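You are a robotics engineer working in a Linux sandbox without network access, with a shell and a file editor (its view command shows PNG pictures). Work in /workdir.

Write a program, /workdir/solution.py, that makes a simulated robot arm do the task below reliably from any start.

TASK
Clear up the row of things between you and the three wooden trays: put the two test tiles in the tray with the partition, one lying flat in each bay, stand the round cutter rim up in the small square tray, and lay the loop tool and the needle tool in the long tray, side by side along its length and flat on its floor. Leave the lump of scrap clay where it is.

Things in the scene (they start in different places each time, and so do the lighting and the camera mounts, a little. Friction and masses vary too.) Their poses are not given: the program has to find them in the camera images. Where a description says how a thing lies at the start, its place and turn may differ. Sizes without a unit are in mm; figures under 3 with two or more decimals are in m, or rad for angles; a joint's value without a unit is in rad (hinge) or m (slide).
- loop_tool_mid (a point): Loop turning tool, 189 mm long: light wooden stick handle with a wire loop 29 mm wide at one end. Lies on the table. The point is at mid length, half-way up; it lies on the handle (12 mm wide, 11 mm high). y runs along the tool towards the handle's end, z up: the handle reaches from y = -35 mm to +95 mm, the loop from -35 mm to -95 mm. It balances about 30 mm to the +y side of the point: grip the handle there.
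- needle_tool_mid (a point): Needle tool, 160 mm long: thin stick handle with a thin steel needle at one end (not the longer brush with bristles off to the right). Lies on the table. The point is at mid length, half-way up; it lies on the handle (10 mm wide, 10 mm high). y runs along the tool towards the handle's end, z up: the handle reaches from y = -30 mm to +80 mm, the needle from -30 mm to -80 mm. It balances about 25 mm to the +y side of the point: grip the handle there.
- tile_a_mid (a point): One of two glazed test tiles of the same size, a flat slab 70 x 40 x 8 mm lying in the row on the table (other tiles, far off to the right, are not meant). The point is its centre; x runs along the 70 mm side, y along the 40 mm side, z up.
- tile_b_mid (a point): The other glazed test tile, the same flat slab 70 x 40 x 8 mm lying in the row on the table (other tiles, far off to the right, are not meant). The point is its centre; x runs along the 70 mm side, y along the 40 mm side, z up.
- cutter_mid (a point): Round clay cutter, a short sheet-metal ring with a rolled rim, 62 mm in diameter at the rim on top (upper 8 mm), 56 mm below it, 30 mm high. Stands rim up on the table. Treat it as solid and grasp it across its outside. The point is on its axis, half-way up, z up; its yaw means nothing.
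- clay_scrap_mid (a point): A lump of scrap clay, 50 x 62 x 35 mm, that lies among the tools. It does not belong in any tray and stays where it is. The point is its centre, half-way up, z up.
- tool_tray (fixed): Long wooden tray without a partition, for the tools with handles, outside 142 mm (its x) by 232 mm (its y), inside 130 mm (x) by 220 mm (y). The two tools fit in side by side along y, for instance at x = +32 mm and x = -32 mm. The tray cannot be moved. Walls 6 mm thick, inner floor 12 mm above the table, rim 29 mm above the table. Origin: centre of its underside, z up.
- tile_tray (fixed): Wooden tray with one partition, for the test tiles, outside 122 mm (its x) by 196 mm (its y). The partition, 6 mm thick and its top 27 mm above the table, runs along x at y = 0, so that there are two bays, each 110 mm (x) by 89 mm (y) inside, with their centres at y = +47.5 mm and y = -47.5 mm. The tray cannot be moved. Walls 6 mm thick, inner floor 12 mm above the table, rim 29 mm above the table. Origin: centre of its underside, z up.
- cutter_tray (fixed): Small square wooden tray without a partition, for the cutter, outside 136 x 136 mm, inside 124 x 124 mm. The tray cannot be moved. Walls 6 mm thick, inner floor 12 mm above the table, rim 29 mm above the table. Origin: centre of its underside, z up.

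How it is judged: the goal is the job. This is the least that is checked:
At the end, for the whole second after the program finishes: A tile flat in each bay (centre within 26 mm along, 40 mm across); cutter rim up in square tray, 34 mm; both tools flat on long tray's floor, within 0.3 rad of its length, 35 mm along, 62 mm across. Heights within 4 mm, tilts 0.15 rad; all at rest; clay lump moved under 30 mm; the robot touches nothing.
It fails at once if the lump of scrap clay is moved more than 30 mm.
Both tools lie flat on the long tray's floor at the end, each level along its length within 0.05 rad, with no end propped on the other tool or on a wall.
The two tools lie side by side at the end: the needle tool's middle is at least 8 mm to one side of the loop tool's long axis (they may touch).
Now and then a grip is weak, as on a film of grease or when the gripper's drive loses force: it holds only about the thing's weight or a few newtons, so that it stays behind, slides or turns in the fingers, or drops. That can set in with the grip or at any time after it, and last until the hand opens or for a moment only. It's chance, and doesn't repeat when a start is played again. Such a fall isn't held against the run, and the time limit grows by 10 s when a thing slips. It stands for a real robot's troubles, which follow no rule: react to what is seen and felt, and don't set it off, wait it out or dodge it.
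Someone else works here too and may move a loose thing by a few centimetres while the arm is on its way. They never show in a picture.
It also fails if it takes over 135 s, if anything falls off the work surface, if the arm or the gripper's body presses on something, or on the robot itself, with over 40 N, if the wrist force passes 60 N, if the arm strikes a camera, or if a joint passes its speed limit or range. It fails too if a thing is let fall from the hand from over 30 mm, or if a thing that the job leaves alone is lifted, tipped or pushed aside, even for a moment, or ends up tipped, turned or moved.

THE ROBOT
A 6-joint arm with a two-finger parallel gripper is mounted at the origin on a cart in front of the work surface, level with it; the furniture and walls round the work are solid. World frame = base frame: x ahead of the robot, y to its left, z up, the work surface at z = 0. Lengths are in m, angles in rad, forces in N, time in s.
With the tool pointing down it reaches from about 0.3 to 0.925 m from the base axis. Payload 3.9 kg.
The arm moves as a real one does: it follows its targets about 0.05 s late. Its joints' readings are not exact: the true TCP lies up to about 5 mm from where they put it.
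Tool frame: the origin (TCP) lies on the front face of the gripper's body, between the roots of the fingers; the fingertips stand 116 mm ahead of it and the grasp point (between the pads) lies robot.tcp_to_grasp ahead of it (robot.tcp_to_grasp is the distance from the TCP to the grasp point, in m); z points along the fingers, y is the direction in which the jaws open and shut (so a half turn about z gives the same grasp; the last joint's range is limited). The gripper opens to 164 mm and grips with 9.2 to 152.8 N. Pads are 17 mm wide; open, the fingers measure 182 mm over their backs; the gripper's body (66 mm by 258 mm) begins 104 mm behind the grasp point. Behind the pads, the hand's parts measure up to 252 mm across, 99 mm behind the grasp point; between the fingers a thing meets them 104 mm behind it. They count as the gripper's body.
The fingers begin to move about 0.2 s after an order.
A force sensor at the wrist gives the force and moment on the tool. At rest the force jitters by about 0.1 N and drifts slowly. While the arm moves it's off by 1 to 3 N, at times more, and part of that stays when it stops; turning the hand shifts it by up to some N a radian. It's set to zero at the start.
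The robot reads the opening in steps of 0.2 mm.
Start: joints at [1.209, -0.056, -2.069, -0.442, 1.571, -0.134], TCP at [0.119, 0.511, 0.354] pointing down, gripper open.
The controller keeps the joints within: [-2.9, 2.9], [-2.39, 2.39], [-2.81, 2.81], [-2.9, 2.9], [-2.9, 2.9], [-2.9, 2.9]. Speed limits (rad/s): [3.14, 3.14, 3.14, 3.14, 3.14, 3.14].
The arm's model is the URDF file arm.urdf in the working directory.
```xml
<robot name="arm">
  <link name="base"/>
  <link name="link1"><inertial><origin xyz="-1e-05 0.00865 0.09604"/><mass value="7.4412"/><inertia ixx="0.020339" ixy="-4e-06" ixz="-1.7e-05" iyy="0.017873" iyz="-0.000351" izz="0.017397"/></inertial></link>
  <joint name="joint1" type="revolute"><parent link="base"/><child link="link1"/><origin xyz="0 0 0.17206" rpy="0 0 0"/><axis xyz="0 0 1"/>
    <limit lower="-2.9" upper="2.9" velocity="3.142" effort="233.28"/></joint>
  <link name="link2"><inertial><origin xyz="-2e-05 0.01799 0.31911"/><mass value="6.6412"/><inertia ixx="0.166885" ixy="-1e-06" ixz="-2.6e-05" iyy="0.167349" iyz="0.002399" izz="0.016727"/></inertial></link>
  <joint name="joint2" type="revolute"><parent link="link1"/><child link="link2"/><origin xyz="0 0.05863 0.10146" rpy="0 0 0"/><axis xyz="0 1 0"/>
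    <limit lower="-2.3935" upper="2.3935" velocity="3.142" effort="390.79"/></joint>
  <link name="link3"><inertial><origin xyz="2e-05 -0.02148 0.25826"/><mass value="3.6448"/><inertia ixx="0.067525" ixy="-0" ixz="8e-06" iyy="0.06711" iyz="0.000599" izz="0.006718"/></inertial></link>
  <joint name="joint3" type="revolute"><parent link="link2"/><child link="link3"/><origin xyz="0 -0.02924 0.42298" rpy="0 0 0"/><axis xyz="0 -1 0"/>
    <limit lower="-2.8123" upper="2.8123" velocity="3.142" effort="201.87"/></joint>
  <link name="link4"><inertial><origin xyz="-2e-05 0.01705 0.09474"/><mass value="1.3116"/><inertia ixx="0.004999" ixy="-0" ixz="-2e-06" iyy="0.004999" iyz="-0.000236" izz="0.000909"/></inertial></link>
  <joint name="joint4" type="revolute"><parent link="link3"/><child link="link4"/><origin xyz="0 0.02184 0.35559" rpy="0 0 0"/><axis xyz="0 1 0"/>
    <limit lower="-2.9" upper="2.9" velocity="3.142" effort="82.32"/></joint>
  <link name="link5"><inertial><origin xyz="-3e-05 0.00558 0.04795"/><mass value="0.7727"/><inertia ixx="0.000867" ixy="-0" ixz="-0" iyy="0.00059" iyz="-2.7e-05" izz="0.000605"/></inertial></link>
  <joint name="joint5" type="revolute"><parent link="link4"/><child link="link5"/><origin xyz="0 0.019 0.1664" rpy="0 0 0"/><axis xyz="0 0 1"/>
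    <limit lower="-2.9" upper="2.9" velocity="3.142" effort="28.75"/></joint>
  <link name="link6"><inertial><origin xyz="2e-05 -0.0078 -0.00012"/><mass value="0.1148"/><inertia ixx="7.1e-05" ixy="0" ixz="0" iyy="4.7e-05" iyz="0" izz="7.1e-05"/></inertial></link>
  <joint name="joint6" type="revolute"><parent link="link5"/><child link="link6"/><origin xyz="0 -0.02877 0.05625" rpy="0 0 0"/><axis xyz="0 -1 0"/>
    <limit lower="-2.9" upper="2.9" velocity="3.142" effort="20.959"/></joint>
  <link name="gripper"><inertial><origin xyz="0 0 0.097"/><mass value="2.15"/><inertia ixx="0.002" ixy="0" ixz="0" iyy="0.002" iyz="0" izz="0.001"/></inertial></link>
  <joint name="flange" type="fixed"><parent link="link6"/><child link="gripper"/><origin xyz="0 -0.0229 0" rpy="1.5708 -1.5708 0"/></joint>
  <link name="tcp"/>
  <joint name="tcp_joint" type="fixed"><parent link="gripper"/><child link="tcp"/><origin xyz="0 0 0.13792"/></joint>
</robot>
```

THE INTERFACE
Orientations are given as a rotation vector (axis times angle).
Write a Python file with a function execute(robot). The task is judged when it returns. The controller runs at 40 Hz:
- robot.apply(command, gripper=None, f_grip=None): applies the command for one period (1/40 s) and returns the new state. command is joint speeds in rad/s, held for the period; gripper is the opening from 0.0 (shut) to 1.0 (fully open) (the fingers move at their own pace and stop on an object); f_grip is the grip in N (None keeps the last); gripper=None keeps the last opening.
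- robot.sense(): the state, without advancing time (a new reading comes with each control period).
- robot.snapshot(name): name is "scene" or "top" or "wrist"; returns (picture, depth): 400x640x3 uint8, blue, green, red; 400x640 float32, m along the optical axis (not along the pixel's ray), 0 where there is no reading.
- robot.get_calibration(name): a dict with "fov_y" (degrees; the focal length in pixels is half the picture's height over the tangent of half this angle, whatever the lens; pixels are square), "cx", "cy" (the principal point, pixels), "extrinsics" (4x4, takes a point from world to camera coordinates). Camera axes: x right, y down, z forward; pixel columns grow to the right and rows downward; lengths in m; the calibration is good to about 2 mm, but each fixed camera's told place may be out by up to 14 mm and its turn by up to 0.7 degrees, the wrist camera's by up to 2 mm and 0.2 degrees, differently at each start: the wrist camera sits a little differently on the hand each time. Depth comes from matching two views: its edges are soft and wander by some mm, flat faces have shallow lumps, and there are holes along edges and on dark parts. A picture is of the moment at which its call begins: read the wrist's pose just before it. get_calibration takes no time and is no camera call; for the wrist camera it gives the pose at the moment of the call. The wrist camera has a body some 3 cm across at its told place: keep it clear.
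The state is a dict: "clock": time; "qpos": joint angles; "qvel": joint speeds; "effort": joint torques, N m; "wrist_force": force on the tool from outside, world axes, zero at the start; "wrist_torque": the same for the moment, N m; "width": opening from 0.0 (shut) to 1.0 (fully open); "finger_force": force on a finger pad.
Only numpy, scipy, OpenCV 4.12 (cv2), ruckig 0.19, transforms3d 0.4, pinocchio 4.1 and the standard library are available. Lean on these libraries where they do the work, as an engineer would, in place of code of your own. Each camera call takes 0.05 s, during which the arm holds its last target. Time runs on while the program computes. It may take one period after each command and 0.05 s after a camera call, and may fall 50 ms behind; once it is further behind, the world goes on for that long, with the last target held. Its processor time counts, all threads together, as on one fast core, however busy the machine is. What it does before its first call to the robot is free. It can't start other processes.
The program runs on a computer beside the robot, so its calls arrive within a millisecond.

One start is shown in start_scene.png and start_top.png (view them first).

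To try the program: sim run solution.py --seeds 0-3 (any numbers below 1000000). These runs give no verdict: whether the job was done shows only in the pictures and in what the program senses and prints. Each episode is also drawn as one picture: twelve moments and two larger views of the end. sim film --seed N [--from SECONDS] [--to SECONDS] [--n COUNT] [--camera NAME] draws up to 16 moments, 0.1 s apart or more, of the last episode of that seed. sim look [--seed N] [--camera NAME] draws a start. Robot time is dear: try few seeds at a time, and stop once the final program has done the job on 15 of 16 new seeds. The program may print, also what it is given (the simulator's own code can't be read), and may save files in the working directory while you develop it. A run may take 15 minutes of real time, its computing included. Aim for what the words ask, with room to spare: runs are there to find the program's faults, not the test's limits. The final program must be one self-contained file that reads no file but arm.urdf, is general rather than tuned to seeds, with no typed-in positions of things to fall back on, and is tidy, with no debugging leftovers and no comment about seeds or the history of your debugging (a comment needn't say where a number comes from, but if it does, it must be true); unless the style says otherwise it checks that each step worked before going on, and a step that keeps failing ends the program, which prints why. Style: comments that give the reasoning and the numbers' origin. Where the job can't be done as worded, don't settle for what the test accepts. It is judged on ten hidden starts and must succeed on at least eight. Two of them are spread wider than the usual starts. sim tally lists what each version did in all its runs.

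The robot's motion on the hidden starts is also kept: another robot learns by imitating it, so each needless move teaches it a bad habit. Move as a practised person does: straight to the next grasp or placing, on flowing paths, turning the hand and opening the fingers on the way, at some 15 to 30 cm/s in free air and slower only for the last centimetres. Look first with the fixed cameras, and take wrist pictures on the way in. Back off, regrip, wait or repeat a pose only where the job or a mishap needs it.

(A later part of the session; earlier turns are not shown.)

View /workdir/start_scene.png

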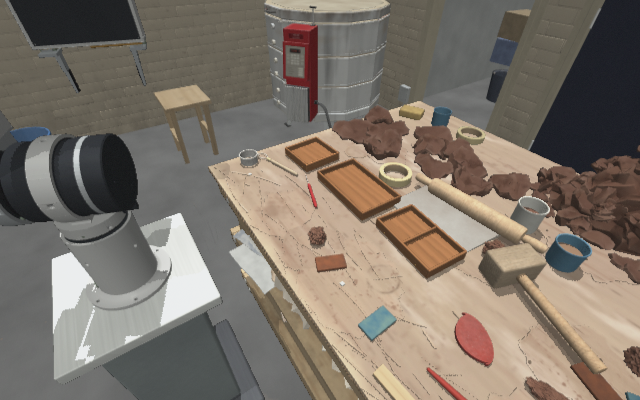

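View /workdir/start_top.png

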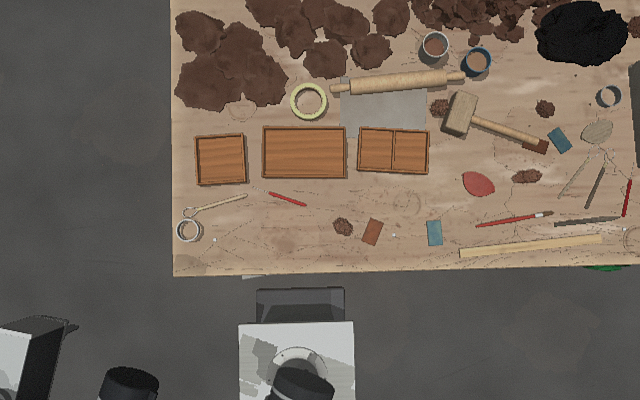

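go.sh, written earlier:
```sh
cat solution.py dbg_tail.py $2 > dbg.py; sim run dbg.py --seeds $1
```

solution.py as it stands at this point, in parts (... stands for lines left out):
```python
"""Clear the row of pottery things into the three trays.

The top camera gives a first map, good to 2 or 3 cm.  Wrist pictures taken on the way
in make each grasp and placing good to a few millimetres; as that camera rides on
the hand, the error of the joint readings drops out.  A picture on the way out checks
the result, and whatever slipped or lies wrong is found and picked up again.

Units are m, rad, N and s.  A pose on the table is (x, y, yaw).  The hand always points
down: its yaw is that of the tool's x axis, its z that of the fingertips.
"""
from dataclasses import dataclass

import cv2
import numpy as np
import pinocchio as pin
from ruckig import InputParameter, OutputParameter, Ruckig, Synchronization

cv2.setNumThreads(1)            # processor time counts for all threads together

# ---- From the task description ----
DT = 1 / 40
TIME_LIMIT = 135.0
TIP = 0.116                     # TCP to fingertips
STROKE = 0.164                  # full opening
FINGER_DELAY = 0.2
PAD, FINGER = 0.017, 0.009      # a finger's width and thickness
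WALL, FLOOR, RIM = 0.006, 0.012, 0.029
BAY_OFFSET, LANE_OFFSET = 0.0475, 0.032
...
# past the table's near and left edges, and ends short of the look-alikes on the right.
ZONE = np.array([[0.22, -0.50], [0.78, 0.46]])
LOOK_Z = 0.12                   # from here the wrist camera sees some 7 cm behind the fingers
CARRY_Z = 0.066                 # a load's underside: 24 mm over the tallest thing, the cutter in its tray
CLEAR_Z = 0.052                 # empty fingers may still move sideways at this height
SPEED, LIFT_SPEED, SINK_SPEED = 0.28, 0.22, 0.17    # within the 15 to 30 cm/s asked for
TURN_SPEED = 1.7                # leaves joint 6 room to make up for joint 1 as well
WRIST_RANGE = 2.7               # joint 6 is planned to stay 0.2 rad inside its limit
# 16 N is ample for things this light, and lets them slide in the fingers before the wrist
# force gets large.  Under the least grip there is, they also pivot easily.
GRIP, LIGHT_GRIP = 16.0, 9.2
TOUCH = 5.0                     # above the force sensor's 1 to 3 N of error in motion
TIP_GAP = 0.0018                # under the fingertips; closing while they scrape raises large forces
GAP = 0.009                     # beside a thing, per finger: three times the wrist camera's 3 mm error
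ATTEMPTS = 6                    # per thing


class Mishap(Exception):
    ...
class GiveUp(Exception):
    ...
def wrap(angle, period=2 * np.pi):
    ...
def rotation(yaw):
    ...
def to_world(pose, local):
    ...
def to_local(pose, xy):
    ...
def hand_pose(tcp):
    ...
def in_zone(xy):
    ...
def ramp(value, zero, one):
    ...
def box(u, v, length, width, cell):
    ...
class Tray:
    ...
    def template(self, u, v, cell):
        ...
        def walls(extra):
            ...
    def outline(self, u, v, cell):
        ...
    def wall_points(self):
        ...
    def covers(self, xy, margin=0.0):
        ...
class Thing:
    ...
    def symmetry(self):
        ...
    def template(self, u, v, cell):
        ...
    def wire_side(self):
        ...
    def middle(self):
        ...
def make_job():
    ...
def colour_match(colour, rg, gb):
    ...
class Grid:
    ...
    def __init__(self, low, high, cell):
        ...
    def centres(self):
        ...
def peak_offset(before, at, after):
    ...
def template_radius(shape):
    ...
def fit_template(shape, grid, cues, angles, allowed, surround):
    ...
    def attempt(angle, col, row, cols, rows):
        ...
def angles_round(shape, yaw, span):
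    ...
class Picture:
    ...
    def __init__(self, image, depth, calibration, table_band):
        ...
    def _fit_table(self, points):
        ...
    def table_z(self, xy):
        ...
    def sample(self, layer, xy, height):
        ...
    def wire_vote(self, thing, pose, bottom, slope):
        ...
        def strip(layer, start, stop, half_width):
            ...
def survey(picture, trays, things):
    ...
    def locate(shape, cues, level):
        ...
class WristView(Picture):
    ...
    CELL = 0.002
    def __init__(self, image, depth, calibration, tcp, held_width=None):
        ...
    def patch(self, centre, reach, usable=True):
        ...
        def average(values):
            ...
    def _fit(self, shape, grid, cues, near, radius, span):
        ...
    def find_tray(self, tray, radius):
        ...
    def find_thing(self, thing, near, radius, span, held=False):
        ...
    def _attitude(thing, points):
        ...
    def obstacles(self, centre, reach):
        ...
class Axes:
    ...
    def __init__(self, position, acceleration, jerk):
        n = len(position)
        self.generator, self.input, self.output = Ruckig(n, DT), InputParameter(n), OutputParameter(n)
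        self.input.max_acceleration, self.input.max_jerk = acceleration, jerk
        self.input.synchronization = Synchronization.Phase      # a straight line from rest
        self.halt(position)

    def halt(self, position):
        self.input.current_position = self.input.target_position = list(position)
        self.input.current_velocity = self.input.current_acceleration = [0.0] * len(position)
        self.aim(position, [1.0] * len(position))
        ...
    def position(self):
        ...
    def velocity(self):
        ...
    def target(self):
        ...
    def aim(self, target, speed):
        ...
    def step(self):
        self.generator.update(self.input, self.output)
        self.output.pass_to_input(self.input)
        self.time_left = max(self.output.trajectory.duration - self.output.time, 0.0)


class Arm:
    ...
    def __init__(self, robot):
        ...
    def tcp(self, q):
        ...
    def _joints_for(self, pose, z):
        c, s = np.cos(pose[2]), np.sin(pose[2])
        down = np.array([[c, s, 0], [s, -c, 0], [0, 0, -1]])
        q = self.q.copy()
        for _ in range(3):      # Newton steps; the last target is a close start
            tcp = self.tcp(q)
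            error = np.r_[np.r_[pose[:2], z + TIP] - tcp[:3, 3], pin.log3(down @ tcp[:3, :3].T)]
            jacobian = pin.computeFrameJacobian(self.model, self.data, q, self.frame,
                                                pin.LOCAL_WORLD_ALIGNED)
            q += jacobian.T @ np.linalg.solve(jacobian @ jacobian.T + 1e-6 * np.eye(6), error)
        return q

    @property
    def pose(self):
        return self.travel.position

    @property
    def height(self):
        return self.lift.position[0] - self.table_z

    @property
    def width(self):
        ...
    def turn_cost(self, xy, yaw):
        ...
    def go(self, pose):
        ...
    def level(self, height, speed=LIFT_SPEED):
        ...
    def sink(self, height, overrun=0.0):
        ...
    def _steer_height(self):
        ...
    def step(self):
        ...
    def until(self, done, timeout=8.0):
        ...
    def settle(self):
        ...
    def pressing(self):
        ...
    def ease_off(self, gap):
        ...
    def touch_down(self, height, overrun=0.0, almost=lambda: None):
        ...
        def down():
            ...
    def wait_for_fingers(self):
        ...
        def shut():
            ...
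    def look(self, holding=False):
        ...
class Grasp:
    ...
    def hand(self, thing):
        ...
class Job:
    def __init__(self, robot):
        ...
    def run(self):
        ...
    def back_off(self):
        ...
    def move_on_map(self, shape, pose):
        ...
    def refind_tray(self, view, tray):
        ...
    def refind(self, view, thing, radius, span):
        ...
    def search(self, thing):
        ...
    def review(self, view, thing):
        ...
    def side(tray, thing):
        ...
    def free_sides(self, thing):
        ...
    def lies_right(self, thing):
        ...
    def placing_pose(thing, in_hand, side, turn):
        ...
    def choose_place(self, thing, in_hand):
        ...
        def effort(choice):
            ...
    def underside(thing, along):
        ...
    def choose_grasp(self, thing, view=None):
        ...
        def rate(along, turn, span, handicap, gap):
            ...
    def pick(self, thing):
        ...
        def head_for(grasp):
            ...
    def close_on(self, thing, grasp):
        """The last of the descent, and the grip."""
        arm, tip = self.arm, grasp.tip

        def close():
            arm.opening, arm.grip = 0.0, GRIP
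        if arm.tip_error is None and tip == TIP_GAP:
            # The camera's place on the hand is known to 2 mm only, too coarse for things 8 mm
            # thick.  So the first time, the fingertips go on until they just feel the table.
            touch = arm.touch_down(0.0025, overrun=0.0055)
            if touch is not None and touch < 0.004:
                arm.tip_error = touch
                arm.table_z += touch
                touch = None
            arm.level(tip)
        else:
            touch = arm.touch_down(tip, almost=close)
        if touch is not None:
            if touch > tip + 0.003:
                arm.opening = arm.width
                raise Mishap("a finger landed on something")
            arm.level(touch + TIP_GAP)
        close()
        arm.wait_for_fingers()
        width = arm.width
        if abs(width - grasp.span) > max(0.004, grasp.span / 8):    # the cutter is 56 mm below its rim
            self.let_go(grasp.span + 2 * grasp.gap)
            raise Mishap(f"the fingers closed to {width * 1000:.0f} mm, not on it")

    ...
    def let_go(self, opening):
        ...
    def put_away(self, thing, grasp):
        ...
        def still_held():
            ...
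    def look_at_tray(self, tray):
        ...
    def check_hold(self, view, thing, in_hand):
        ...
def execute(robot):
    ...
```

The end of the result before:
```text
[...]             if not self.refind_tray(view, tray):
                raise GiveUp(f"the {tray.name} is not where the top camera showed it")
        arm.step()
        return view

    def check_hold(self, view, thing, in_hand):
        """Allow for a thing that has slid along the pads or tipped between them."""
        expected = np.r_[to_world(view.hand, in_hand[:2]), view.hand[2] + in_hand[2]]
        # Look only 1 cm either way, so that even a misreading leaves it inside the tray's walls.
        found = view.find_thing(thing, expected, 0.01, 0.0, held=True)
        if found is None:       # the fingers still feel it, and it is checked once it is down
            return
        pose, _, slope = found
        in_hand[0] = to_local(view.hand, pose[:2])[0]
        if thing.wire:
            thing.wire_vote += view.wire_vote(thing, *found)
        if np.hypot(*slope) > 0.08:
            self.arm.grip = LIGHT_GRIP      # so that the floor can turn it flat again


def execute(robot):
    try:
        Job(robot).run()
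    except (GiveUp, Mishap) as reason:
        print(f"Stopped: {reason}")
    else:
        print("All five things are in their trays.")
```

```bash
cd /workdir && cat > q3.py <<'E'
import numpy as np, solution as S
class R:
    def sense(s): return dict(qpos=np.array([1.209,-0.056,-2.069,-0.442,1.571,-0.134]),width=1,clock=0,wrist_force=np.zeros(3))
a=S.Arm(R())
p0=a.pose.copy(); z0=a.lift.position[0]; q0=a.q.copy()
for z in (0.0,0.012,0.05,0.12,0.26):
  out=[]
  for r in (0.24,0.26,0.28,0.29,0.30,0.31,0.32,0.34):
    a.q=q0.copy()
    for t in np.linspace(0,1,200):
        a.q=a._joints_for(p0+(np.array([r,0,0])-p0)*t, z0+(z-z0)*t)
    out.append(f"{r}: {a.q[1]:.2f},{a.q[2]:.2f},{a.q[3]:.2f}")
  print(z,' | '.join(out))
E
python3 q3.py; python3 -c "import ruckig; print(dir(ruckig))"; ls; grep -h -i "pose\|survey" data/r_*.txt | head -20
```

```text
0.0 0.24: 2.13,-3.33,-3.88 | 0.26: 23.23,3.60,-18.06 | 0.28: -16.21,9.11,26.89 | 0.29: 0.97,-3.12,-2.52 | 0.3: 0.70,-3.05,-2.18 | 0.31: 0.59,-3.01,-2.02 | 0.32: 0.53,-2.97,-1.92 | 0.34: 0.46,-2.90,-1.79
0.012 0.24: -36.22,-3.33,34.45 | 0.26: 36.20,9.67,-24.97 | 0.28: 0.83,-3.14,-2.40 | 0.29: 0.55,-3.07,-2.05 | 0.3: 0.46,-3.02,-1.91 | 0.31: 0.41,-2.98,-1.82 | 0.32: 0.37,-2.95,-1.76 | 0.34: 0.34,-2.89,-1.66
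0.05 0.24: -0.47,-3.02,-0.98 | 0.26: -0.29,-3.00,-1.14 | 0.28: -0.17,-2.97,-1.23 | 0.29: -0.13,-2.95,-1.25 | 0.3: -0.09,-2.93,-1.27 | 0.31: -0.06,-2.90,-1.28 | 0.32: -0.03,-2.88,-1.28 | 0.34: 0.02,-2.83,-1.28
0.12 0.24: -0.90,-2.79,-0.32 | 0.26: -0.77,-2.78,-0.44 | 0.28: -0.65,-2.77,-0.55 | 0.29: -0.59,-2.76,-0.59 | 0.3: -0.54,-2.75,-0.63 | 0.31: -0.49,-2.73,-0.67 | 0.32: -0.44,-2.72,-0.70 | 0.34: -0.36,-2.69,-0.76
0.26 0.24: -0.96,-2.39,0.14 | 0.26: -0.88,-2.39,0.07 | 0.28: -0.81,-2.38,0.00 | 0.29: -0.78,-2.37,-0.03 | 0.3: -0.74,-2.37,-0.05 | 0.31: -0.71,-2.36,-0.08 | 0.32: -0.67,-2.35,-0.11 | 0.34: -0.61,-2.33,-0.16
arm.urdf
data
dbg.py
dbg_tail.py
go.sh
inj.py
inj2.py
inj3.py
m.png
m0.png
m1.png
m2.png
old
pics
pl.py
probe.py
q3.py
solution.py
st.py
start_scene.png
start_top.png
still.py
t1.py
t10.py
t11.py
t2.py
t3.py
t4.py
t5.py
t6.py
t7.py
t8.py
t9.py
v.py
v2.py
v3.py
v4.py
vw.py
Traceback (most recent call last):
  File "<string>", line 1, in <module>
    import ruckig; print(dir(ruckig))
    ^^^^^^^^^^^^^
ImportError: libstdc++.so.6: cannot open shared object file: No such file or directory
```

```bash
cd /workdir && cat dbg_tail.py st.py; ls data | grep -c steps; ls -t data/*.txt | head -3; cat $(ls -t data/r_*.txt | head -1)
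```

View /workdir/start_top.png

```text

# ---- development harness ----
import pickle,time,traceback
_FN=f'data/r_{time.time_ns()%10**13}'
_EV=open(_FN+'.txt','w',buffering=1); _ST=open(_FN+'.steps','wb',buffering=0)
def _wrap(cls,name,fmt):
    f=getattr(cls,name)
    def g(self,*a,**k):
        t=time.process_time(); r=f(self,*a,**k)
        print(file=_EV,end='\n',*[f"{_R[0].sense()['clock']:6.2f} {name} {(time.process_time()-t)*1e3:.0f}ms "+fmt(self,r,*a,**k)]); return r
    setattr(cls,name,g)
_R=[None]
_p=lambda p: 'None' if p is None else str((np.array(p)*[1e3,1e3,57.3]).round(1))
_wrap(WristView,'find_thing',lambda s,r,t,near,*a,**k: f"{t.name} {k} tip {s.tip_height*1e3:.0f} "+('None' if r is None else f"{_p(r[0])} d{_p(r[0]-near)} b {r[1]*1e3:.1f} {np.round(r[2],3)}"))
_wrap(WristView,'find_tray',lambda s,r,t,*a: f"{t.name} "+('None' if r is None else f"{_p(r)} d{_p(r-t.pose)}"))
_wrap(Picture,"wire_vote",lambda s,r,t,*a: f"{r:.2f} (had {t.wire_vote:.2f})")
_wrap(Job,'choose_grasp',lambda s,r,t,*a: f"{t.name} {r.along:.3f} {r.turn:.2f} {r.span} {r.gap}")
_wrap(Job,'lies_right',lambda s,r,t: f"{t.name} {r} {(to_local(t.tray.pose,t.middle)*1e3).round(1)}")
_wrap(Job,'pick',lambda s,r,t: f"width {s.arm.width*1e3:.1f} f {s.arm.state['finger_force']:.1f}")
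_wrap(Arm,'touch_down',lambda s,r,h,*a,**k: f"h {h*1e3:.1f} touch {r and round(r*1e3,1)} tz {s.table_z*1e3:.1f}")
class _Rob:
    def __init__(s,r): s.r=r
    def sense(s): return s.r.sense()
    def get_calibration(s,n): return s.r.get_calibration(n)
    def snapshot(s,n):
        st=s.r.sense(); c=s.r.get_calibration(n); x=s.r.snapshot(n); pickle.dump((n,x,c,st),open(f"{_FN}_{st['clock']:06.2f}.view",'wb')); return x
    def apply(s,c,**k):
        k=_HOOK(s,k); st=s.r.apply(c,**k); _ST.write(pickle.dumps((st,c,k))); return st
_HOOK=lambda s,k:k
_ex=execute
def execute(robot):
    _R[0]=robot; print(_FN,flush=True)
    _ex(_Rob(robot))
import pickle,sys,glob,os,numpy as np
from probe import fk
def load(fn):
    f=open(fn,'rb'); L=[]
    while True:
        try: L.append(pickle.load(f))
        except EOFError: return L
if __name__=='__main__':
    fn=max(glob.glob('data/r_*.steps'),key=os.path.getmtime) if sys.argv[1]=='-' else f'data/r_{sys.argv[1]}.steps'
    for s,c,k in load(fn):
        if float(sys.argv[2])<=s['clock']<=float(sys.argv[3]):
            T=fk(s['qpos']); print('%.3f'%s['clock'],((T.translation+.116*T.rotation[:,2])*1e3).round(1),s['wrist_force'].round(1),'w %.1f/%.1f ff %.1f'%(s['width']*164,k['gripper']*164,s['finger_force']))
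2
data/r_5313152147700.txt
data/r_5313183842103.txt
  0.47 wire_vote 3ms 1.00 (had 0.00)
  2.89 find_thing 21ms blue tile {} tip 142 None
  3.84 find_thing 45ms blue tile {} tip 261 None
  5.30 find_thing 131ms blue tile {} tip 321 [ 421.3 -211.8    9.3] d[  -2.3 -303.7  -41.5] b -0.1 [-0.001  0.001]
  5.30 lies_right 1ms blue tile False [-200.9 -175. ]
  5.30 choose_grasp 3ms blue tile -0.000 0.00 0.04 0.009
  6.45 find_thing 10ms blue tile {} tip 131 [ 421.7 -210.2    8.6] d[ 0.5  1.5 -0.7] b -0.2 [-0.003  0.001]
  6.47 choose_grasp 4ms blue tile -0.000 0.00 0.04 0.009
  6.85 find_thing 11ms blue tile {} tip 79 [ 422.3 -210.     9.3] d[0.6 0.2 0.7] b -0.3 [0.001 0.   ]
  8.12 touch_down 28ms h 2.5 touch -0.5 tz -1.6
  8.55 pick 134ms width 39.6 f 16.0
  9.95 find_tray 24ms tile tray [621.7 -39.3   1.4] d[ 1.8 -5.   0.7]
  9.97 find_thing 4ms blue tile {'held': True} tip 65 [608.4 -92.    1.4] d[ 1.4 -0.9  0. ] b 63.8 [ 0.005 -0.001]
 10.75 touch_down 22ms h 13.8 touch None tz -2.4
 11.55 find_thing 11ms blue tile {} tip 70 [622.  -87.6   1.4] d[-1.6 -0.7  0. ] b 12.0 [ 0.001 -0.   ]
 11.57 lies_right 0ms blue tile True [ -1.  -48.3]
 12.93 find_thing 10ms cutter {} tip 140 None
 13.88 find_thing 16ms cutter {} tip 260 None
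 14.90 find_thing 120ms cutter {} tip 320 [ 429.3 -422.1   40.1] d[  -4.5 -308.1    0. ] b -3.7 [-0.023 -0.022]
 14.90 lies_right 0ms cutter False [ -81.3 -644.3]
 14.90 choose_grasp 2ms cutter 0.000 -0.70 0.062 0.009
 16.80 find_thing 4ms cutter {} tip 115 [ 426.3 -415.    40.1] d[-3.   7.1  0. ] b -2.1 [-0.031  0.014]
 16.82 choose_grasp 3ms cutter 0.000 -0.70 0.062 0.009
 17.12 find_thing 7ms cutter {} tip 76 [ 426.6 -415.4   40.1] d[ 0.3 -0.4  0. ] b -0.7 [-0.008  0.023]
 17.88 touch_down 11ms h 10.0 touch None tz -2.2
 18.23 pick 105ms width 59.7 f 16.0
 21.12 find_tray 19ms square tray [569.9 214.2  -5. ] d[3.3 1.6 0. ]
 21.85 touch_down 21ms h 22.0 touch None tz -2.5
 22.62 find_thing 5ms cutter {} tip 72 [570.9 213.8  40.1] d[ 0.3 -0.4  0. ] b 11.8 [ 0.012 -0.005]
 22.65 lies_right 0ms cutter True [ 1.1 -0.3]
 24.23 find_thing 22ms needle tool {} tip 140 None
 25.18 find_thing 51ms needle tool {} tip 260 [378.1 293.4  28.6] d[ -1.1 298.7 -40.8] b -0.8 [-0.002  0.   ]
 25.18 wire_vote 2ms 1.00 (had 0.00)
 25.18 lies_right 0ms needle tool False [-241.9  587.7]
 25.18 choose_grasp 3ms needle tool -0.000 0.00 0.01 0.009
 26.65 find_thing 13ms needle tool {} tip 114 [382.9 290.3  29.4] d[ 4.8 -3.1  0.7] b -0.4 [-0.  0.]
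 26.65 wire_vote 2ms 0.30 (had 1.00)
 26.68 choose_grasp 4ms needle tool -0.000 0.00 0.01 0.009
 26.95 find_thing 12ms needle tool {} tip 78 [382.2 288.9  29.4] d[-0.7 -1.4  0. ] b -0.2 [-0.003  0.   ]
 26.95 wire_vote 2ms 0.50 (had 1.30)
 27.75 touch_down 25ms h 1.8 touch None tz -2.5
 28.10 pick 125ms width 10.2 f 16.0
 30.98 find_tray 24ms long tray [ 630.2 -287.1   -0.7] d[-4.4 -1.8  0. ]
 31.00 find_thing 3ms needle tool {'held': True} tip 63 [ 596.9 -297.9   87.9] d[-0.5 -0.7  0. ] b 59.7 [0.044 0.   ]
 31.00 wire_vote 2ms 0.50 (had 1.80)
 31.70 touch_down 20ms h 13.8 touch None tz -1.7
 32.50 find_thing 9ms needle tool {} tip 70 [ 599.1 -309.2   90. ] d[0.6 2.7 0.7] b 11.0 [-0.003  0.   ]
 32.50 wire_vote 2ms 0.50 (had 2.30)
 32.52 lies_right 0ms needle tool True [-31.2   2.5]
 33.58 find_thing 18ms brown tile {} tip 140 None
 34.52 find_thing 47ms brown tile {} tip 260 None
 36.49 find_thing 151ms brown tile {} tip 321 [457.9 -36.9 -81.7] d[ -0.7 296.1 -40.1] b -0.2 [-0.014  0.023]
 36.49 lies_right 1ms brown tile False [-163.7    6.5]
 36.49 choose_grasp 3ms brown tile -0.000 0.00 0.04 0.009
 37.77 find_thing 8ms brown tile {} tip 124 [458.7 -35.7 -82.4] d[ 0.8  1.2 -0.7] b -0.3 [-0.003  0.002]
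 37.79 choose_grasp 4ms brown tile -0.000 0.00 0.04 0.009
 38.09 find_thing 10ms brown tile {} tip 79 [458.7 -35.4 -81.7] d[0.1 0.3 0.7] b -0.2 [-0.005 -0.007]
 38.89 touch_down 29ms h 1.8 touch None tz -2.2
 39.24 pick 130ms width 39.6 f 16.0
 40.74 find_tray 24ms tile tray [622.3 -40.4   1.4] d[ 0.6 -1.1  0. ]
 40.77 find_thing 4ms brown tile {'held': True} tip 64 [ 6.058e+02  6.000e-01 -3.100e+00] d[ 0.1 -1.3  0. ] b 62.1 [ 0.009 -0.011]
 41.49 touch_down 20ms h 13.8 touch None tz -2.4
 42.29 find_thing 11ms brown tile {} tip 69 [621.5   6.4   1.4] d[-0.2 -0.8  0. ] b 12.0 [-0.001 -0.004]
 42.32 find_thing 9ms blue tile {} tip 69 [623.8 -89.3   2.1] d[ 1.9 -1.8  0.7] b 12.0 [0.002 0.003]
 42.32 lies_right 0ms blue tile True [  0.3 -48.9]
 42.32 lies_right 0ms brown tile True [ 0.4 46.8]
 43.79 find_thing 23ms loop tool {} tip 140 None
 44.74 find_thing 54ms loop tool {} tip 260 [432.  143.4 -56.6] d[  2.  298.5 -40.1] b -1.1 [-0.001  0.   ]
 44.74 wire_vote 2ms 1.00 (had 0.00)
 44.74 lies_right 0ms loop tool False [-191.8  410.6]
 44.74 choose_grasp 3ms loop tool -0.009 0.00 0.012 0.009
 46.24 find_thing 18ms loop tool {} tip 116 [433.8 140.9 -56.6] d[ 1.8 -2.5  0. ] b -0.9 [-0.004  0.   ]
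 46.24 wire_vote 1ms 1.00 (had 1.00)
 46.27 choose_grasp 4ms loop tool -0.009 0.00 0.012 0.009
 46.52 find_thing 16ms loop tool {} tip 80 [434.4 141.9 -56.6] d[0.6 1.1 0. ] b -0.8 [-0.004  0.   ]
 46.52 wire_vote 1ms 0.50 (had 2.00)
 47.32 touch_down 21ms h 1.8 touch None tz -2.4
 47.67 pick 126ms width 10.7 f 16.0
 49.89 find_tray 25ms long tray [ 628.3 -289.3   -1.4] d[-2.  -2.2 -0.7]
 49.92 find_thing 4ms loop tool {'held': True} tip 63 [ 654.5 -248.1  -89.2] d[1.1 0.6 0. ] b 60.7 [0.004 0.   ]
 49.92 wire_vote 1ms 0.50 (had 2.50)
 50.64 touch_down 24ms h 13.8 touch None tz -1.7
 51.44 find_thing 15ms loop tool {} tip 70 [ 660.  -272.8  -91.4] d[-1.4 -3.5  0. ] b 10.6 [-0.  0.]
 51.44 wire_vote 2ms 0.50 (had 3.00)
 51.47 find_thing 11ms needle tool {} tip 70 [ 597.  -309.4   90. ] d[-2.1 -0.2  0. ] b 11.3 [-0.007  0.   ]
 51.47 wire_vote 2ms 0.70 (had 2.80)
 51.47 lies_right 0ms needle tool True [-31.4   4.1]
 51.47 lies_right 0ms loop tool True [31.3 -3.7]
```

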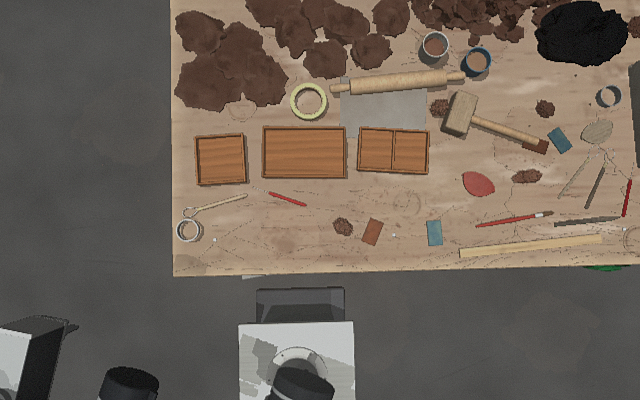

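```bash
cd /workdir && ls old | head -20; ls old | wc -l; ls pics | head -50; ls data | grep -v "^r_" | head -40; sim look --seed 300 --camera top; sim --help
```

```text
r_5130201183933.steps
r_5130201183933.txt
r_5130201183933_000.00.view
r_5130201183933_001.94.view
r_5130201183933_002.37.view
r_5130201183933_006.29.view
r_5130201183933_007.79.view
r_5130201183933_009.02.view
r_5130201183933_009.39.view
r_5130201183933_012.64.view
r_5130201183933_014.19.view
r_5130201183933_015.54.view
r_5130201183933_015.89.view
r_5130201183933_018.84.view
r_5130201183933_020.34.view
r_5130201183933_021.47.view
r_5130201183933_021.84.view
r_5130201183933_024.37.view
r_5130201183933_025.89.view
r_5130201183933_026.87.view
189
film_17_1.png
film_18_2.png
film_19_2.png
film_20_2.png
film_24_3.png
film_24_4.png
film_24_5.png
film_24_6.png
film_28_6.png
film_28_7.png
film_28_8.png
film_28_9.png
film_31_10.png
film_31_11.png
film_31_12.png
film_35_10.png
film_35_11.png
film_35_12.png
film_35_13.png
film_37_10.png
film_37_13.png
film_38_14.png
film_42_14.png
film_42_15.png
film_42_16.png
film_42_17.png
film_4_1.png
film_4_2.png
film_4_3.png
film_50_20.png
film_50_21.png
film_50_22.png
film_50_23.png
film_50_24.png
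film_50_25.png
film_50_26.png
film_50_27.png
film_52_28.png
film_52_29.png
look_1.png
look_10.png
look_11.png
look_12.png
look_13.png
look_14.png
look_15.png
look_16.png
look_17.png
look_18.png
look_19.png
f_1799213088791403024.pkl
f_1799213089379271885.pkl
f_1799213089821073851.pkl
p_1799213018509790925.pkl
s_1799213267230029124.pkl
s_1799213267307788749.pkl
s_1799213267366417901.pkl
s_1799213267579726314.pkl
s_1799213271376747780.pkl
s_1799213271397668534.pkl
s_1799213271724513878.pkl
s_1799213272209090575.pkl
s_1799213275290943469.pkl
s_1799213275461900211.pkl
s_1799213275674519504.pkl
s_1799213275952296722.pkl
picture: /workdir/pics/look_47.png
usage: sim [-h] {run,look,film,tally} ...

positional arguments:
  {run,look,film,tally}

options:
  -h, --help            show this help message and exit
```

```bash
cd /workdir && cat t1.py | head -30; cat still.py; cat > rr.py <<'E'
import pickle,glob,numpy as np, solution as S
def show(img,dep,cal):
    trays,things=S.make_job()
    try: S.survey(S.Picture(img,dep,cal,0.03),trays,things)
    except Exception as e: print(e); return
    print(' '.join(f"({t.pose[0]*1e3:.0f},{t.pose[1]*1e3:4.0f}) r{np.hypot(*t.pose[:2])*1e3:.0f}" for t in things))
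for f in sorted(glob.glob('old/*_000.00.view')+glob.glob('data/*_000.00.view')):
    n,x,c,st=pickle.load(open(f,'rb')); show(*x,c)
print()
for f in sorted(glob.glob('data/s_*.pkl')):
    d=pickle.load(open(f,'rb'))
    try: show(*d['top'])
    except Exception as e: print(type(d),e); break
E
python3 rr.py; python3 -c "
import cv2; print(cv2.imread('pics/look_47.png').shape)"
```

```text
import pickle,glob,cv2,time,os,numpy as np
import solution as S
ft=S.fit_template; log=[]
def ft2(shape,grid,ev,ang,allowed,surround):
    p,s=ft(shape,grid,ev,ang,allowed,surround)
    a2=allowed&(np.linalg.norm(grid.centres()-p[:2],axis=-1)>.09)
    log.append(f'{shape.name[:6]} {s:.2f}/{ft(shape,grid,ev,ang,a2,surround)[1]:.2f}'); return p,s
def draw(im,pic,sh,z,k=1,off=(0,0)):
    c=S.to_world(sh.pose,np.array([[1,1],[1,-1],[-1,-1],[-1,1]])*[sh.length/2,sh.width/2])
    w=np.c_[c,pic.table_z(c)+z,np.ones(4)]@pic.extrinsics[:3].T; px=w[:,:2]/w[:,2:]*pic.focal+pic.centre
    cv2.polylines(im,[(((px-off+.5)*k-.5)*16).astype('i4')],True,(0,255,0),1,cv2.LINE_AA,4)
if __name__=='__main__':
  out=[]
  for fn in sorted(glob.glob('data/[sf]_*')):
    (im,dep),c=pickle.load(open(fn,'rb'))['top']
    S.fit_template=ft; t=time.process_time(); pic=S.Picture(im,dep,c,.03); tr,th=S.make_job(); S.survey(pic,tr,th); t=time.process_time()-t
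    S.fit_template=ft2; log.clear(); S.survey(pic,tr,th); print(f'{t:.2f}',*log)
    im=cv2.resize(im[100:290,150:500],None,fx=1.6,fy=1.6)
    for s in tr+th: draw(im,pic,s,getattr(s,'height',.029),1.6,(150,100))
    out.append(im)
  cv2.imwrite('m.png',np.vstack([np.hstack(out[i:i+3]) for i in range(0,15,3)]))
import pickle, time
def execute(robot):
    d={}
    for n in ('top','scene'):
        c=robot.get_calibration(n); d[n]=(robot.snapshot(n),c)
    pickle.dump(d,open(f'data/s_{time.time_ns()}.pkl','wb'))
(424,-208) r472 (459, -33) r460 (434,-414) r600 (379, 295) r480 (430, 145) r454
(454,-304) r546 (430, -54) r433 (370, 249) r446 (413,-213) r464 (391, 133) r413
(476, 127) r493 (496,-128) r512 (358, 255) r440 (466,-330) r570 (485, 270) r556
(499,  55) r502 (400,-128) r420 (426,   1) r426 (396,-350) r529 (408,-272) r490
(480, -89) r488 (384,-185) r427 (381,-311) r492 (445, 274) r522 (429, 202) r474
(469, 101) r479 (421,-108) r435 (370,-294) r472 (462, 250) r526 (422,-229) r480
(459, 221) r510 (484,-157) r509 (442,  82) r449 (326,-274) r426 (409,-282) r497
(454, -31) r455 (337, 262) r426 (379, 156) r410 (367,-365) r517 (392,  58) r397
(467, 177) r500 (510, 295) r590 (439,-161) r468 (442,  50) r445 (458,-319) r558
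(406,-269) r487 (463,-199) r503 (355, 236) r426 (475, -50) r477 (480, 193) r518

<class 'dict'> show() missing 1 required positional argument: 'cal'
(400, 640, 3)
```

```bash
cd /workdir && sed -i "s/for f in sorted(glob.glob('data\/s_\*.pkl')):/for f in sorted(glob.glob('data\/[sf]_*.pkl')):/; s/show(\*d\['top'\])/show(*d['top'][0],d['top'][1])/" rr.py && python3 rr.py | tail -15
```

```text
(484, -59) r487 (386,-212) r440 (446,-287) r530 (434,   0) r434 (472, 116) r486
(392,-232) r456 (426,  40) r428 (472, -49) r474 (458,-142) r479 (387, 277) r476
(445, 108) r458 (482,-427) r644 (449,-131) r468 (377, 250) r452 (468,  -8) r468
(374, 200) r424 (323,-332) r464 (423,-269) r501 (476,  31) r477 (400,  64) r405
(397,-365) r539 (462,-291) r546 (479,   1) r479 (428, 271) r507 (379,-218) r437
(433,-188) r472 (472, 190) r509 (427,  86) r435 (483,-389) r621 (459, 318) r558
(426, 151) r452 (440, -31) r441 (401,-372) r547 (373, 271) r461 (454,-179) r488
(428, -65) r433 (446,-389) r591 (346, 304) r460 (379,-217) r437 (457,  25) r458
(466,   3) r466 (349,-255) r432 (402, 178) r439 (502,-119) r516 (465,  70) r470
(423, 306) r522 (447,-262) r518 (406,-353) r538 (473, -29) r474 (459,-118) r474
(412, -70) r417 (451, 202) r495 (486,  63) r491 (397,-330) r516 (466,-232) r521
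(388, 227) r449 (407,-189) r448 (483, -73) r489 (430, 110) r444 (458,-294) r544
(489,   7) r489 (481,-310) r572 (472, 166) r500 (429,  94) r439 (479,-401) r625
(480, -89) r488 (384,-185) r427 (381,-311) r492 (445, 274) r522 (429, 202) r474
(476, 127) r493 (496,-128) r512 (358, 255) r440 (466,-330) r570 (485, 270) r556
```

```bash
cd /workdir && cp solution.py old/solution_prev.py && python3 - <<'E'
s=open('solution.py').read()
s=s.replace("from ruckig import InputParameter, OutputParameter, Ruckig, Synchronization","from ruckig import InputParameter, OutputParameter, Ruckig, RuckigError, Synchronization")
s=s.replace("""Units are m, rad, N and s.  A pose on the table is (x, y, yaw).  The hand always points
down: its yaw""","""Units are m, rad, N and s.  A pose on the table is (x, y, yaw).  The hand points
down: its yaw""")
s=s.replace("""WRIST_RANGE = 2.7               # joint 6 is planned to stay 0.2 rad inside its limit
""","""WRIST_RANGE = 2.7               # joint 6 is planned to stay 0.2 rad inside its limit
ELBOW_RANGE = 2.78              # joint 3 stays 0.03 rad inside its limit
NEAR = 0.38                     # by the URDF, the radius at which that stops an upright hand at the table
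""")
s=s.replace("""        self.input.synchronization = Synchronization.Phase      # a straight line from rest
        self.halt""","""        self.halt""")
s=s.replace("""        self.generator.update(self.input, self.output)
        self.output.pass""","""        try:
            self.input.synchronization = Synchronization.Phase      # a straight line from rest
            self.generator.update(self.input, self.output)
        except RuckigError:             # Ruckig cannot always synchronise a vanishingly short move
            self.input.synchronization = Synchronization.No
            self.generator.update(self.input, self.output)
        self.output.pass""")
s=s.replace("""            q += jacobian.T @ np.linalg.solve(jacobian @ jacobian.T + 1e-6 * np.eye(6), error)
        return q""","""            step = jacobian.T @ np.linalg.solve(jacobian @ jacobian.T + 1e-6 * np.eye(6), error)
            if q[2] + step[2] < -ELBOW_RANGE:
                # Near the base the elbow can fold no further.  The other joints keep the
                # fingertips in place, and the hand leans a little instead.
                weight = np.diag([1, 1, 1, 0.01, 0.01, 0.01])
                weight[:3, 3:] = pin.skew(-TIP * tcp[:3, 2])    # from the TCP's motion to the tips'
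                error[:3] += [0, 0, -TIP] - TIP * tcp[:3, 2] - weight[:3, 3:] @ error[3:]
                others = [0, 1, 3, 4, 5]
                step[2] = -ELBOW_RANGE - q[2]
                step[others] = np.linalg.lstsq(weight @ jacobian[:, others],
                                               weight @ (error - jacobian[:, 2] * step[2]), rcond=None)[0]
            q += step
        return q""")
open('solution.py','w').write(s)
E
python3 -c "import solution"
```

```bash
cd /workdir && python3 - <<'E'
s=open('solution.py').read()
a=s.index("        for _ in range(3):      # Newton"); b=s.index("        return q\n")
s=s[:a]+"""        for _ in range(3):      # Newton steps; the last target is a close start
            tcp = self.tcp(q)
            fingers = TIP * tcp[:3, 2]
            error = np.r_[np.r_[pose[:2], z] - tcp[:3, 3] - fingers, pin.log3(down @ tcp[:3, :3].T)]
            jacobian = pin.computeFrameJacobian(self.model, self.data, q, self.frame,
                                                pin.LOCAL_WORLD_ALIGNED)
            jacobian[:3] -= pin.skew(fingers) @ jacobian[3:]    # from the TCP to the fingertips
            step = jacobian.T @ np.linalg.solve(jacobian @ jacobian.T + 1e-6 * np.eye(6), error)
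            if q[2] + step[2] < -ELBOW_RANGE:
                # Near the base the elbow can fold no further.  The other joints then put the
                # fingertips' place before the hand's attitude, so that it leans a little.
                step[2] = -ELBOW_RANGE - q[2]
                others, weight = [0, 1, 3, 4, 5], np.diag([1, 1, 1, 0.01, 0.01, 0.01])
                left = error - jacobian[:, 2] * step[2]
                step[others] = np.linalg.lstsq(weight @ jacobian[:, others], weight @ left, rcond=None)[0]
            q += step
"""+s[b:]
s=s.replace("""        if arm.tip_error is None and tip == TIP_GAP:
""","""        if arm.tip_error is None and tip == TIP_GAP and np.hypot(*thing.pose[:2]) > NEAR:
""")
open('solution.py','w').write(s)
E
cat > q3.py <<'E'
import numpy as np, solution as S
class R:
    def sense(s): return dict(qpos=np.array([1.209,-0.056,-2.069,-0.442,1.571,-0.134]),width=1,clock=0,wrist_force=np.zeros(3))
    def apply(s,c,**k): return s.sense()
a=S.Arm(R())
p0=a.pose.copy(); z0=a.lift.position[0]; q0=a.q.copy()
for z in (0.0,0.05,0.12):
  out=[]
  for r in (0.28,0.30,0.32,0.34,0.36,0.37,0.38,0.39):
    a.q=q0.copy()
    for t in np.linspace(0,1,200):
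        a.q=a._joints_for(p0+(np.array([r,0,0])-p0)*t, z0+(z-z0)*t)
    T=a.tcp(a.q); p,zz=S.hand_pose(T)
    out.append(f"{r}: q3 {a.q[2]:.3f} lean {np.arccos(-T[2,2]):.3f} err {np.linalg.norm([p[0]-r,p[1],zz-z])*1e3:.2f} yaw {p[2]:.3f}")
  print(z,'\n  '.join(out))
rng=np.random.default_rng(0); a=S.Arm(R()); lo=np.full(6,9.); hi=-lo; vm=0; n=0; em=0
for i in range(1500):
    xy=rng.uniform([.29,-.45],[.72,.42]); yaw=rng.uniform(-4,4)
    if not np.isfinite(a.turn_cost(xy,yaw)): continue
    if i%3==0: a.go(a.pose+rng.normal(0,1,3)*10.**rng.uniform(-16,-4))
    else: a.go(np.r_[xy,yaw])
    a.sink(rng.uniform(0,.03)) if i%2 else a.level(rng.uniform(0.05,.3))
    for k in range(rng.integers(5,150)):
        q=a.q.copy(); a.step(); n+=1; vm=max(vm,abs(a.q-q).max()*40); lo=np.minimum(lo,a.q); hi=np.maximum(hi,a.q)
print(n,vm,lo.round(2),hi.round(2))
ax=S.Axes([.5,0,0],[0.9,0.9,5.0],[6.,6.,30.]); n=fb=0
for i in range(60000):
    m=rng.integers(4)
    t=rng.uniform([.3,-.4,-3],[.7,.4,3]) if m==0 else (ax.target if m==1 else ax.position)+rng.normal(0,1,3)*10.**rng.uniform(-17,-2,3)
    sp=rng.uniform(.196,.28); ax.aim(t,[sp,sp,1.7])
    for k in range(rng.integers(1,80)):
        ax.step(); n+=1; fb+=ax.input.synchronization==S.Synchronization.No
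print(n,'steps; fallbacks',fb)
E
time python3 q3.py; cat inj.py go.sh
```

```text
0.0 0.28: q3 -2.780 lean 0.254 err 0.07 yaw 0.003
  0.3: q3 -2.780 lean 0.207 err 0.06 yaw 0.001
  0.32: q3 -2.780 lean 0.158 err 0.04 yaw 0.001
  0.34: q3 -2.780 lean 0.109 err 0.03 yaw 0.000
  0.36: q3 -2.780 lean 0.057 err 0.02 yaw 0.000
  0.37: q3 -2.780 lean 0.030 err 0.01 yaw 0.000
  0.38: q3 -2.780 lean 0.002 err 0.00 yaw 0.000
  0.39: q3 -2.753 lean 0.000 err 0.00 yaw -0.000
0.05 0.28: q3 -2.780 lean 0.168 err 0.05 yaw 0.002
  0.3: q3 -2.780 lean 0.129 err 0.04 yaw 0.001
  0.32: q3 -2.780 lean 0.088 err 0.02 yaw 0.000
  0.34: q3 -2.780 lean 0.046 err 0.01 yaw 0.000
  0.36: q3 -2.780 lean 0.002 err 0.00 yaw 0.000
  0.37: q3 -2.757 lean nan err 0.00 yaw -0.000
  0.38: q3 -2.732 lean nan err 0.00 yaw -0.000
  0.39: q3 -2.706 lean nan err 0.00 yaw -0.000
0.12 0.28: q3 -2.766 lean 0.000 err 0.00 yaw 0.000
  0.3: q3 -2.745 lean nan err 0.00 yaw -0.000
  0.32: q3 -2.718 lean nan err 0.00 yaw -0.000
  0.34: q3 -2.686 lean nan err 0.00 yaw -0.000
  0.36: q3 -2.650 lean nan err 0.00 yaw -0.000
  0.37: q3 -2.631 lean 0.000 err 0.00 yaw -0.000
  0.38: q3 -2.611 lean 0.000 err 0.00 yaw -0.000
  0.39: q3 -2.591 lean 0.000 err 0.00 yaw -0.000
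74685 2.4046530727710835 [-1.06 -0.69 -2.78 -1.62  1.54 -2.69] [ 1.21  0.87 -0.98 -0.04  1.57  2.67]
2401582 steps; fallbacks 2

# test only: the first setting-down of each thing is put off target, to exercise the recovery
_pp=Job.placing_pose
_rng=np.random.default_rng()
_off={}
def _bad(self,thing,in_hand,side,yaw):
    p=_pp(thing,in_hand,side,yaw)
    if thing.attempts==1:
        if thing.name not in _off:
            if thing.kind=='tile': o=[_rng.choice([-1,1])*_rng.uniform(.04,.055),0,0] if _rng.random()<.6 else [0,side*_rng.uniform(.036,.045),0]
            elif thing.kind=='tool': o=[-side*.03,_rng.choice([-1,1])*_rng.uniform(0,.09),_rng.choice([-1,1])*_rng.uniform(.4,1.3)]
            else: o=[-.052,0,0]
            _off[thing.name]=np.array(o); print(thing.name,np.round(o,3))
        o=_off[thing.name]; p=p+np.r_[rotation(wrap(thing.tray.pose[2],np.pi/2))@o[:2],o[2]]
    return p
Job.placing_pose=_bad
_td=Arm.touch_down
def _td2(self,h,*a,**k):
    if self.watch is not None and _J[0].attempts==1: h+=.018
    return _td(self,h,*a,**k)
Arm.touch_down=_td2
_J=[None]; _pa=Job.put_away
def _pa2(self,t,g): _J[0]=t; return _pa(self,t,g)
Job.put_away=_pa2
cat solution.py dbg_tail.py $2 > dbg.py; sim run dbg.py --seeds $1
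/workdir/q3.py:14: RuntimeWarning: invalid value encountered in arccos
  out.append(f"{r}: q3 {a.q[2]:.3f} lean {np.arccos(-T[2,2]):.3f} err {np.linalg.norm([p[0]-r,p[1],zz-z])*1e3:.2f} yaw {p[2]:.3f}")

real	0m10.800s
user	0m10.938s
sys	0m0.065s
```

```bash
cd /workdir && cat > inj4.py <<'E'

# test only: a tile and a tool are first set down close to the base
_pa=Job.put_away
def _pa2(self,t,g):
    if t.attempts==1 and t.name in('brown tile','loop tool'):
        a=self.arm; a.level(CARRY_Z); a.until(lambda:a.height>.05)
        yaw=min((np.pi/2*k+(0 if t.kind=='tool' else 0) for k in (-1,1)),key=lambda y:a.turn_cost(np.array([.35,0]),y))
        a.go(np.r_[.35,0,yaw]); a.settle(); a.touch_down(.003); self.let_go(a.width+.011); a.level(LOOK_Z); a.settle()
        t.pose=np.r_[.35,0,yaw-g.turn]; t.lost=True
        raise Mishap('test: set down near the base')
    return _pa(self,t,g)
Job.put_away=_pa2
E
bash go.sh 28 inj4.py; cat $(ls -t data/r_*.txt | head -1) | grep -v wire_vote
```

```text
seed 28: ran (44.05 s, 0.42 s of it while the program computed)
  peaks (forces smoothed over 0.04 s; joint_speed as a share of its limit): {'wrist_N': 11.78, 'joint_speed': 0.52}
  printed:
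    data/r_5540827512606
    12.9 s, brown tile: test: set down near the base
    36.5 s, loop tool: test: set down near the base
    All five things are in their trays.
seed 28 drawn, picture: /workdir/pics/film_53_28.png
1 run
  0.47 choose_grasp 3ms cutter 0.000 1.34 0.062 0.009
  2.10 find_thing 6ms cutter {} tip 117 [373.5 232.7   0. ] d[  3.7 -16.7   0. ] b -1.3 [-0.019 -0.013]
  2.12 choose_grasp 3ms cutter 0.000 1.34 0.062 0.009
  2.45 find_thing 7ms cutter {} tip 75 [374.  232.8   0. ] d[0.6 0.  0. ] b -1.5 [0.005 0.039]
  3.30 touch_down 43ms h 10.0 touch None tz -3.9
  3.67 pick 194ms width 58.7 f 15.7
  5.38 find_tray 23ms square tray [573.6 -21.1   5.7] d[-0.4 -0.2  0. ]
  6.08 touch_down 36ms h 22.0 touch None tz -3.8
  6.85 find_thing 8ms cutter {} tip 73 [572.6 -21.8   0. ] d[-1.7 -0.4  0. ] b 10.8 [0.003 0.045]
  6.88 lies_right 1ms cutter True [-1.1 -0.5]
  6.88 choose_grasp 5ms brown tile -0.000 0.00 0.04 0.009
  7.80 find_thing 13ms brown tile {} tip 118 [430.5 -69.6  63. ] d[-2.6  1.7 -0.7] b -0.1 [-0.002  0.003]
  7.83 choose_grasp 7ms brown tile -0.000 0.00 0.04 0.009
  8.12 find_thing 16ms brown tile {} tip 79 [430.8 -69.4  62.3] d[ 0.2  0.2 -0.7] b -0.1 [0.003 0.006]
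  9.12 touch_down 53ms h 2.5 touch 1.8 tz -3.8
  9.55 pick 206ms width 39.6 f 16.0
 11.72 touch_down 56ms h 3.0 touch None tz -2.0
 13.57 find_thing 22ms brown tile {} tip 141 [349.7   1.2  90. ] d[-0.3  1.2  0. ] b -0.6 [0.014 0.006]
 13.57 lies_right 1ms brown tile False [-288.9  254.5]
 13.57 choose_grasp 5ms brown tile -0.000 0.00 0.04 0.009
 14.12 find_thing 10ms brown tile {} tip 120 [350.1  -0.4  90. ] d[ 0.4 -1.6  0. ] b -0.9 [ 0.001 -0.003]
 14.15 choose_grasp 5ms brown tile -0.000 0.00 0.04 0.009
 14.43 find_thing 13ms brown tile {} tip 81 [3.502e+02 1.000e-01 9.000e+01] d[0.1 0.5 0. ] b -0.7 [ 0.004 -0.002]
 15.22 touch_down 42ms h 1.8 touch None tz -1.2
 15.57 pick 176ms width 39.6 f 16.0
 17.38 find_tray 26ms tile tray [ 621.7 -275.8   -4.3] d[-0.4 -5.  -0.7]
 17.40 find_thing 5ms brown tile {'held': True} tip 67 [ 610.4 -208.2    0.9] d[ 0.  -0.1  0. ] b 62.8 [ 0.    -0.074]
 18.15 touch_down 40ms h 13.8 touch 16.2 tz -2.3
 18.95 find_thing 14ms brown tile {} tip 75 [ 625.5 -228.9   -5. ] d[-0.4 -0.1 -0.7] b 12.1 [-0.002  0.006]
 18.98 lies_right 1ms brown tile True [ 0.3 47.1]
 18.98 choose_grasp 5ms blue tile -0.000 0.00 0.04 0.009
 20.02 find_thing 11ms blue tile {} tip 120 [ 453.2 -320.4   21.5] d[-3.3  5.3  0. ] b -0.3 [-0.003  0.011]
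 20.05 choose_grasp 6ms blue tile -0.000 0.00 0.04 0.009
 20.38 find_thing 15ms blue tile {} tip 81 [ 453.4 -320.9   21.5] d[ 0.2 -0.5  0. ] b -0.3 [0.003 0.007]
 21.18 touch_down 38ms h 1.8 touch None tz -1.8
 21.52 pick 192ms width 39.6 f 16.0
 22.73 find_tray 26ms tile tray [ 621.2 -275.    -3.6] d[-0.5  0.8  0.7]
 22.75 find_thing 5ms blue tile {'held': True} tip 67 [ 604.8 -323.2   -2.1] d[ 0.2 -0.3  0. ] b 62.4 [0.009 0.002]
 23.45 touch_down 36ms h 13.8 touch None tz -2.2
 24.25 find_thing 12ms blue tile {} tip 72 [ 618.6 -322.8   -3.6] d[-0.1  0.   0. ] b 12.0 [0.001 0.003]
 24.27 find_thing 12ms brown tile {} tip 72 [ 625.7 -228.4   -2.9] d[0.3 0.5 2.1] b 11.9 [0.    0.003]
 24.27 lies_right 1ms brown tile True [ 1.6 46.8]
 24.27 lies_right 0ms blue tile True [  0.4 -47.9]
 24.27 choose_grasp 4ms needle tool -0.000 0.00 0.01 0.009
 25.45 find_thing 14ms needle tool {} tip 117 [ 418.1 -231.5  -11.5] d[ 2.6  3.  -0.7] b -0.6 [0.007 0.   ]
 25.48 choose_grasp 5ms needle tool 0.000 0.00 0.01 0.009
 25.77 find_thing 13ms needle tool {} tip 78 [ 414.6 -230.9  -11.5] d[-3.6  0.6  0. ] b -0.6 [0.011 0.   ]
 26.57 touch_down 43ms h 1.8 touch None tz -1.9
 26.90 pick 217ms width 10.2 f 16.0
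 28.98 find_tray 29ms long tray [585.6 192.9   4.3] d[ 3.9  1.4 -0.7]
 29.00 find_thing 4ms needle tool {'held': True} tip 66 [547.8 152.5 -82.1] d[1.2 5.1 0. ] b 61.2 [0.021 0.   ]
 29.82 touch_down 42ms h 13.8 touch None tz -2.2
 30.62 find_thing 13ms needle tool {} tip 72 [556.6 158.3 -86.4] d[ 0.3 -7.4 -0.7] b 11.8 [0.007 0.   ]
 30.65 lies_right 1ms needle tool True [-31.2  -7.3]
 30.65 choose_grasp 5ms loop tool -0.009 -3.14 0.012 0.009
 31.65 find_thing 25ms loop tool {} tip 119 [391.7 109.5  73.8] d[-5.6 -3.5 -0.7] b -1.2 [-0.001  0.   ]
 31.68 choose_grasp 5ms loop tool -0.009 -3.14 0.012 0.009
 32.02 find_thing 17ms loop tool {} tip 78 [392.2 112.   74.5] d[0.5 2.5 0.7] b -1.3 [-0.006  0.   ]
 32.83 touch_down 45ms h 1.8 touch None tz -1.7
 33.17 pick 212ms width 10.7 f 16.0
 35.38 touch_down 54ms h 3.0 touch None tz -1.7
 37.23 find_thing 27ms loop tool {} tip 141 [350.5   9.1  90.7] d[0.5 9.1 0.7] b -1.6 [-0.007  0.   ]
 37.23 lies_right 0ms loop tool False [-246.9 -144.7]
 37.23 choose_grasp 3ms loop tool -0.009 -3.14 0.012 0.009
 37.75 find_thing 21ms loop tool {} tip 122 [350.4   9.1  91.4] d[-0.1  0.   0.7] b -1.8 [-0.004  0.   ]
 37.77 choose_grasp 5ms loop tool -0.009 -3.14 0.012 0.009
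 38.05 find_thing 19ms loop tool {} tip 82 [350.6   9.3  90.7] d[ 0.2  0.2 -0.7] b -1.8 [-0.011  0.   ]
 38.85 touch_down 48ms h 1.8 touch None tz -1.1
 39.20 pick 195ms width 10.7 f 15.9
 40.88 find_tray 28ms long tray [585.1 192.3   4.3] d[-0.5 -0.6  0. ]
 40.90 find_thing 6ms loop tool {'held': True} tip 68 [604.6 165.4  94.1] d[2.  1.6 0. ] b 63.0 [0.014 0.   ]
 41.60 touch_down 36ms h 13.8 touch 15.4 tz -2.4
 42.40 find_thing 19ms loop tool {} tip 74 [619.4 172.1  92.9] d[ 0.1 -1.8 -1.4] b 11.6 [0.002 0.   ]
 42.42 find_thing 14ms needle tool {} tip 74 [555.8 160.2 -85. ] d[-0.8  1.9  1.4] b 11.6 [0.013 0.   ]
 42.42 lies_right 1ms needle tool True [-32.   -4.8]
 42.42 lies_right 1ms loop tool True [33.2 -1.7]
```

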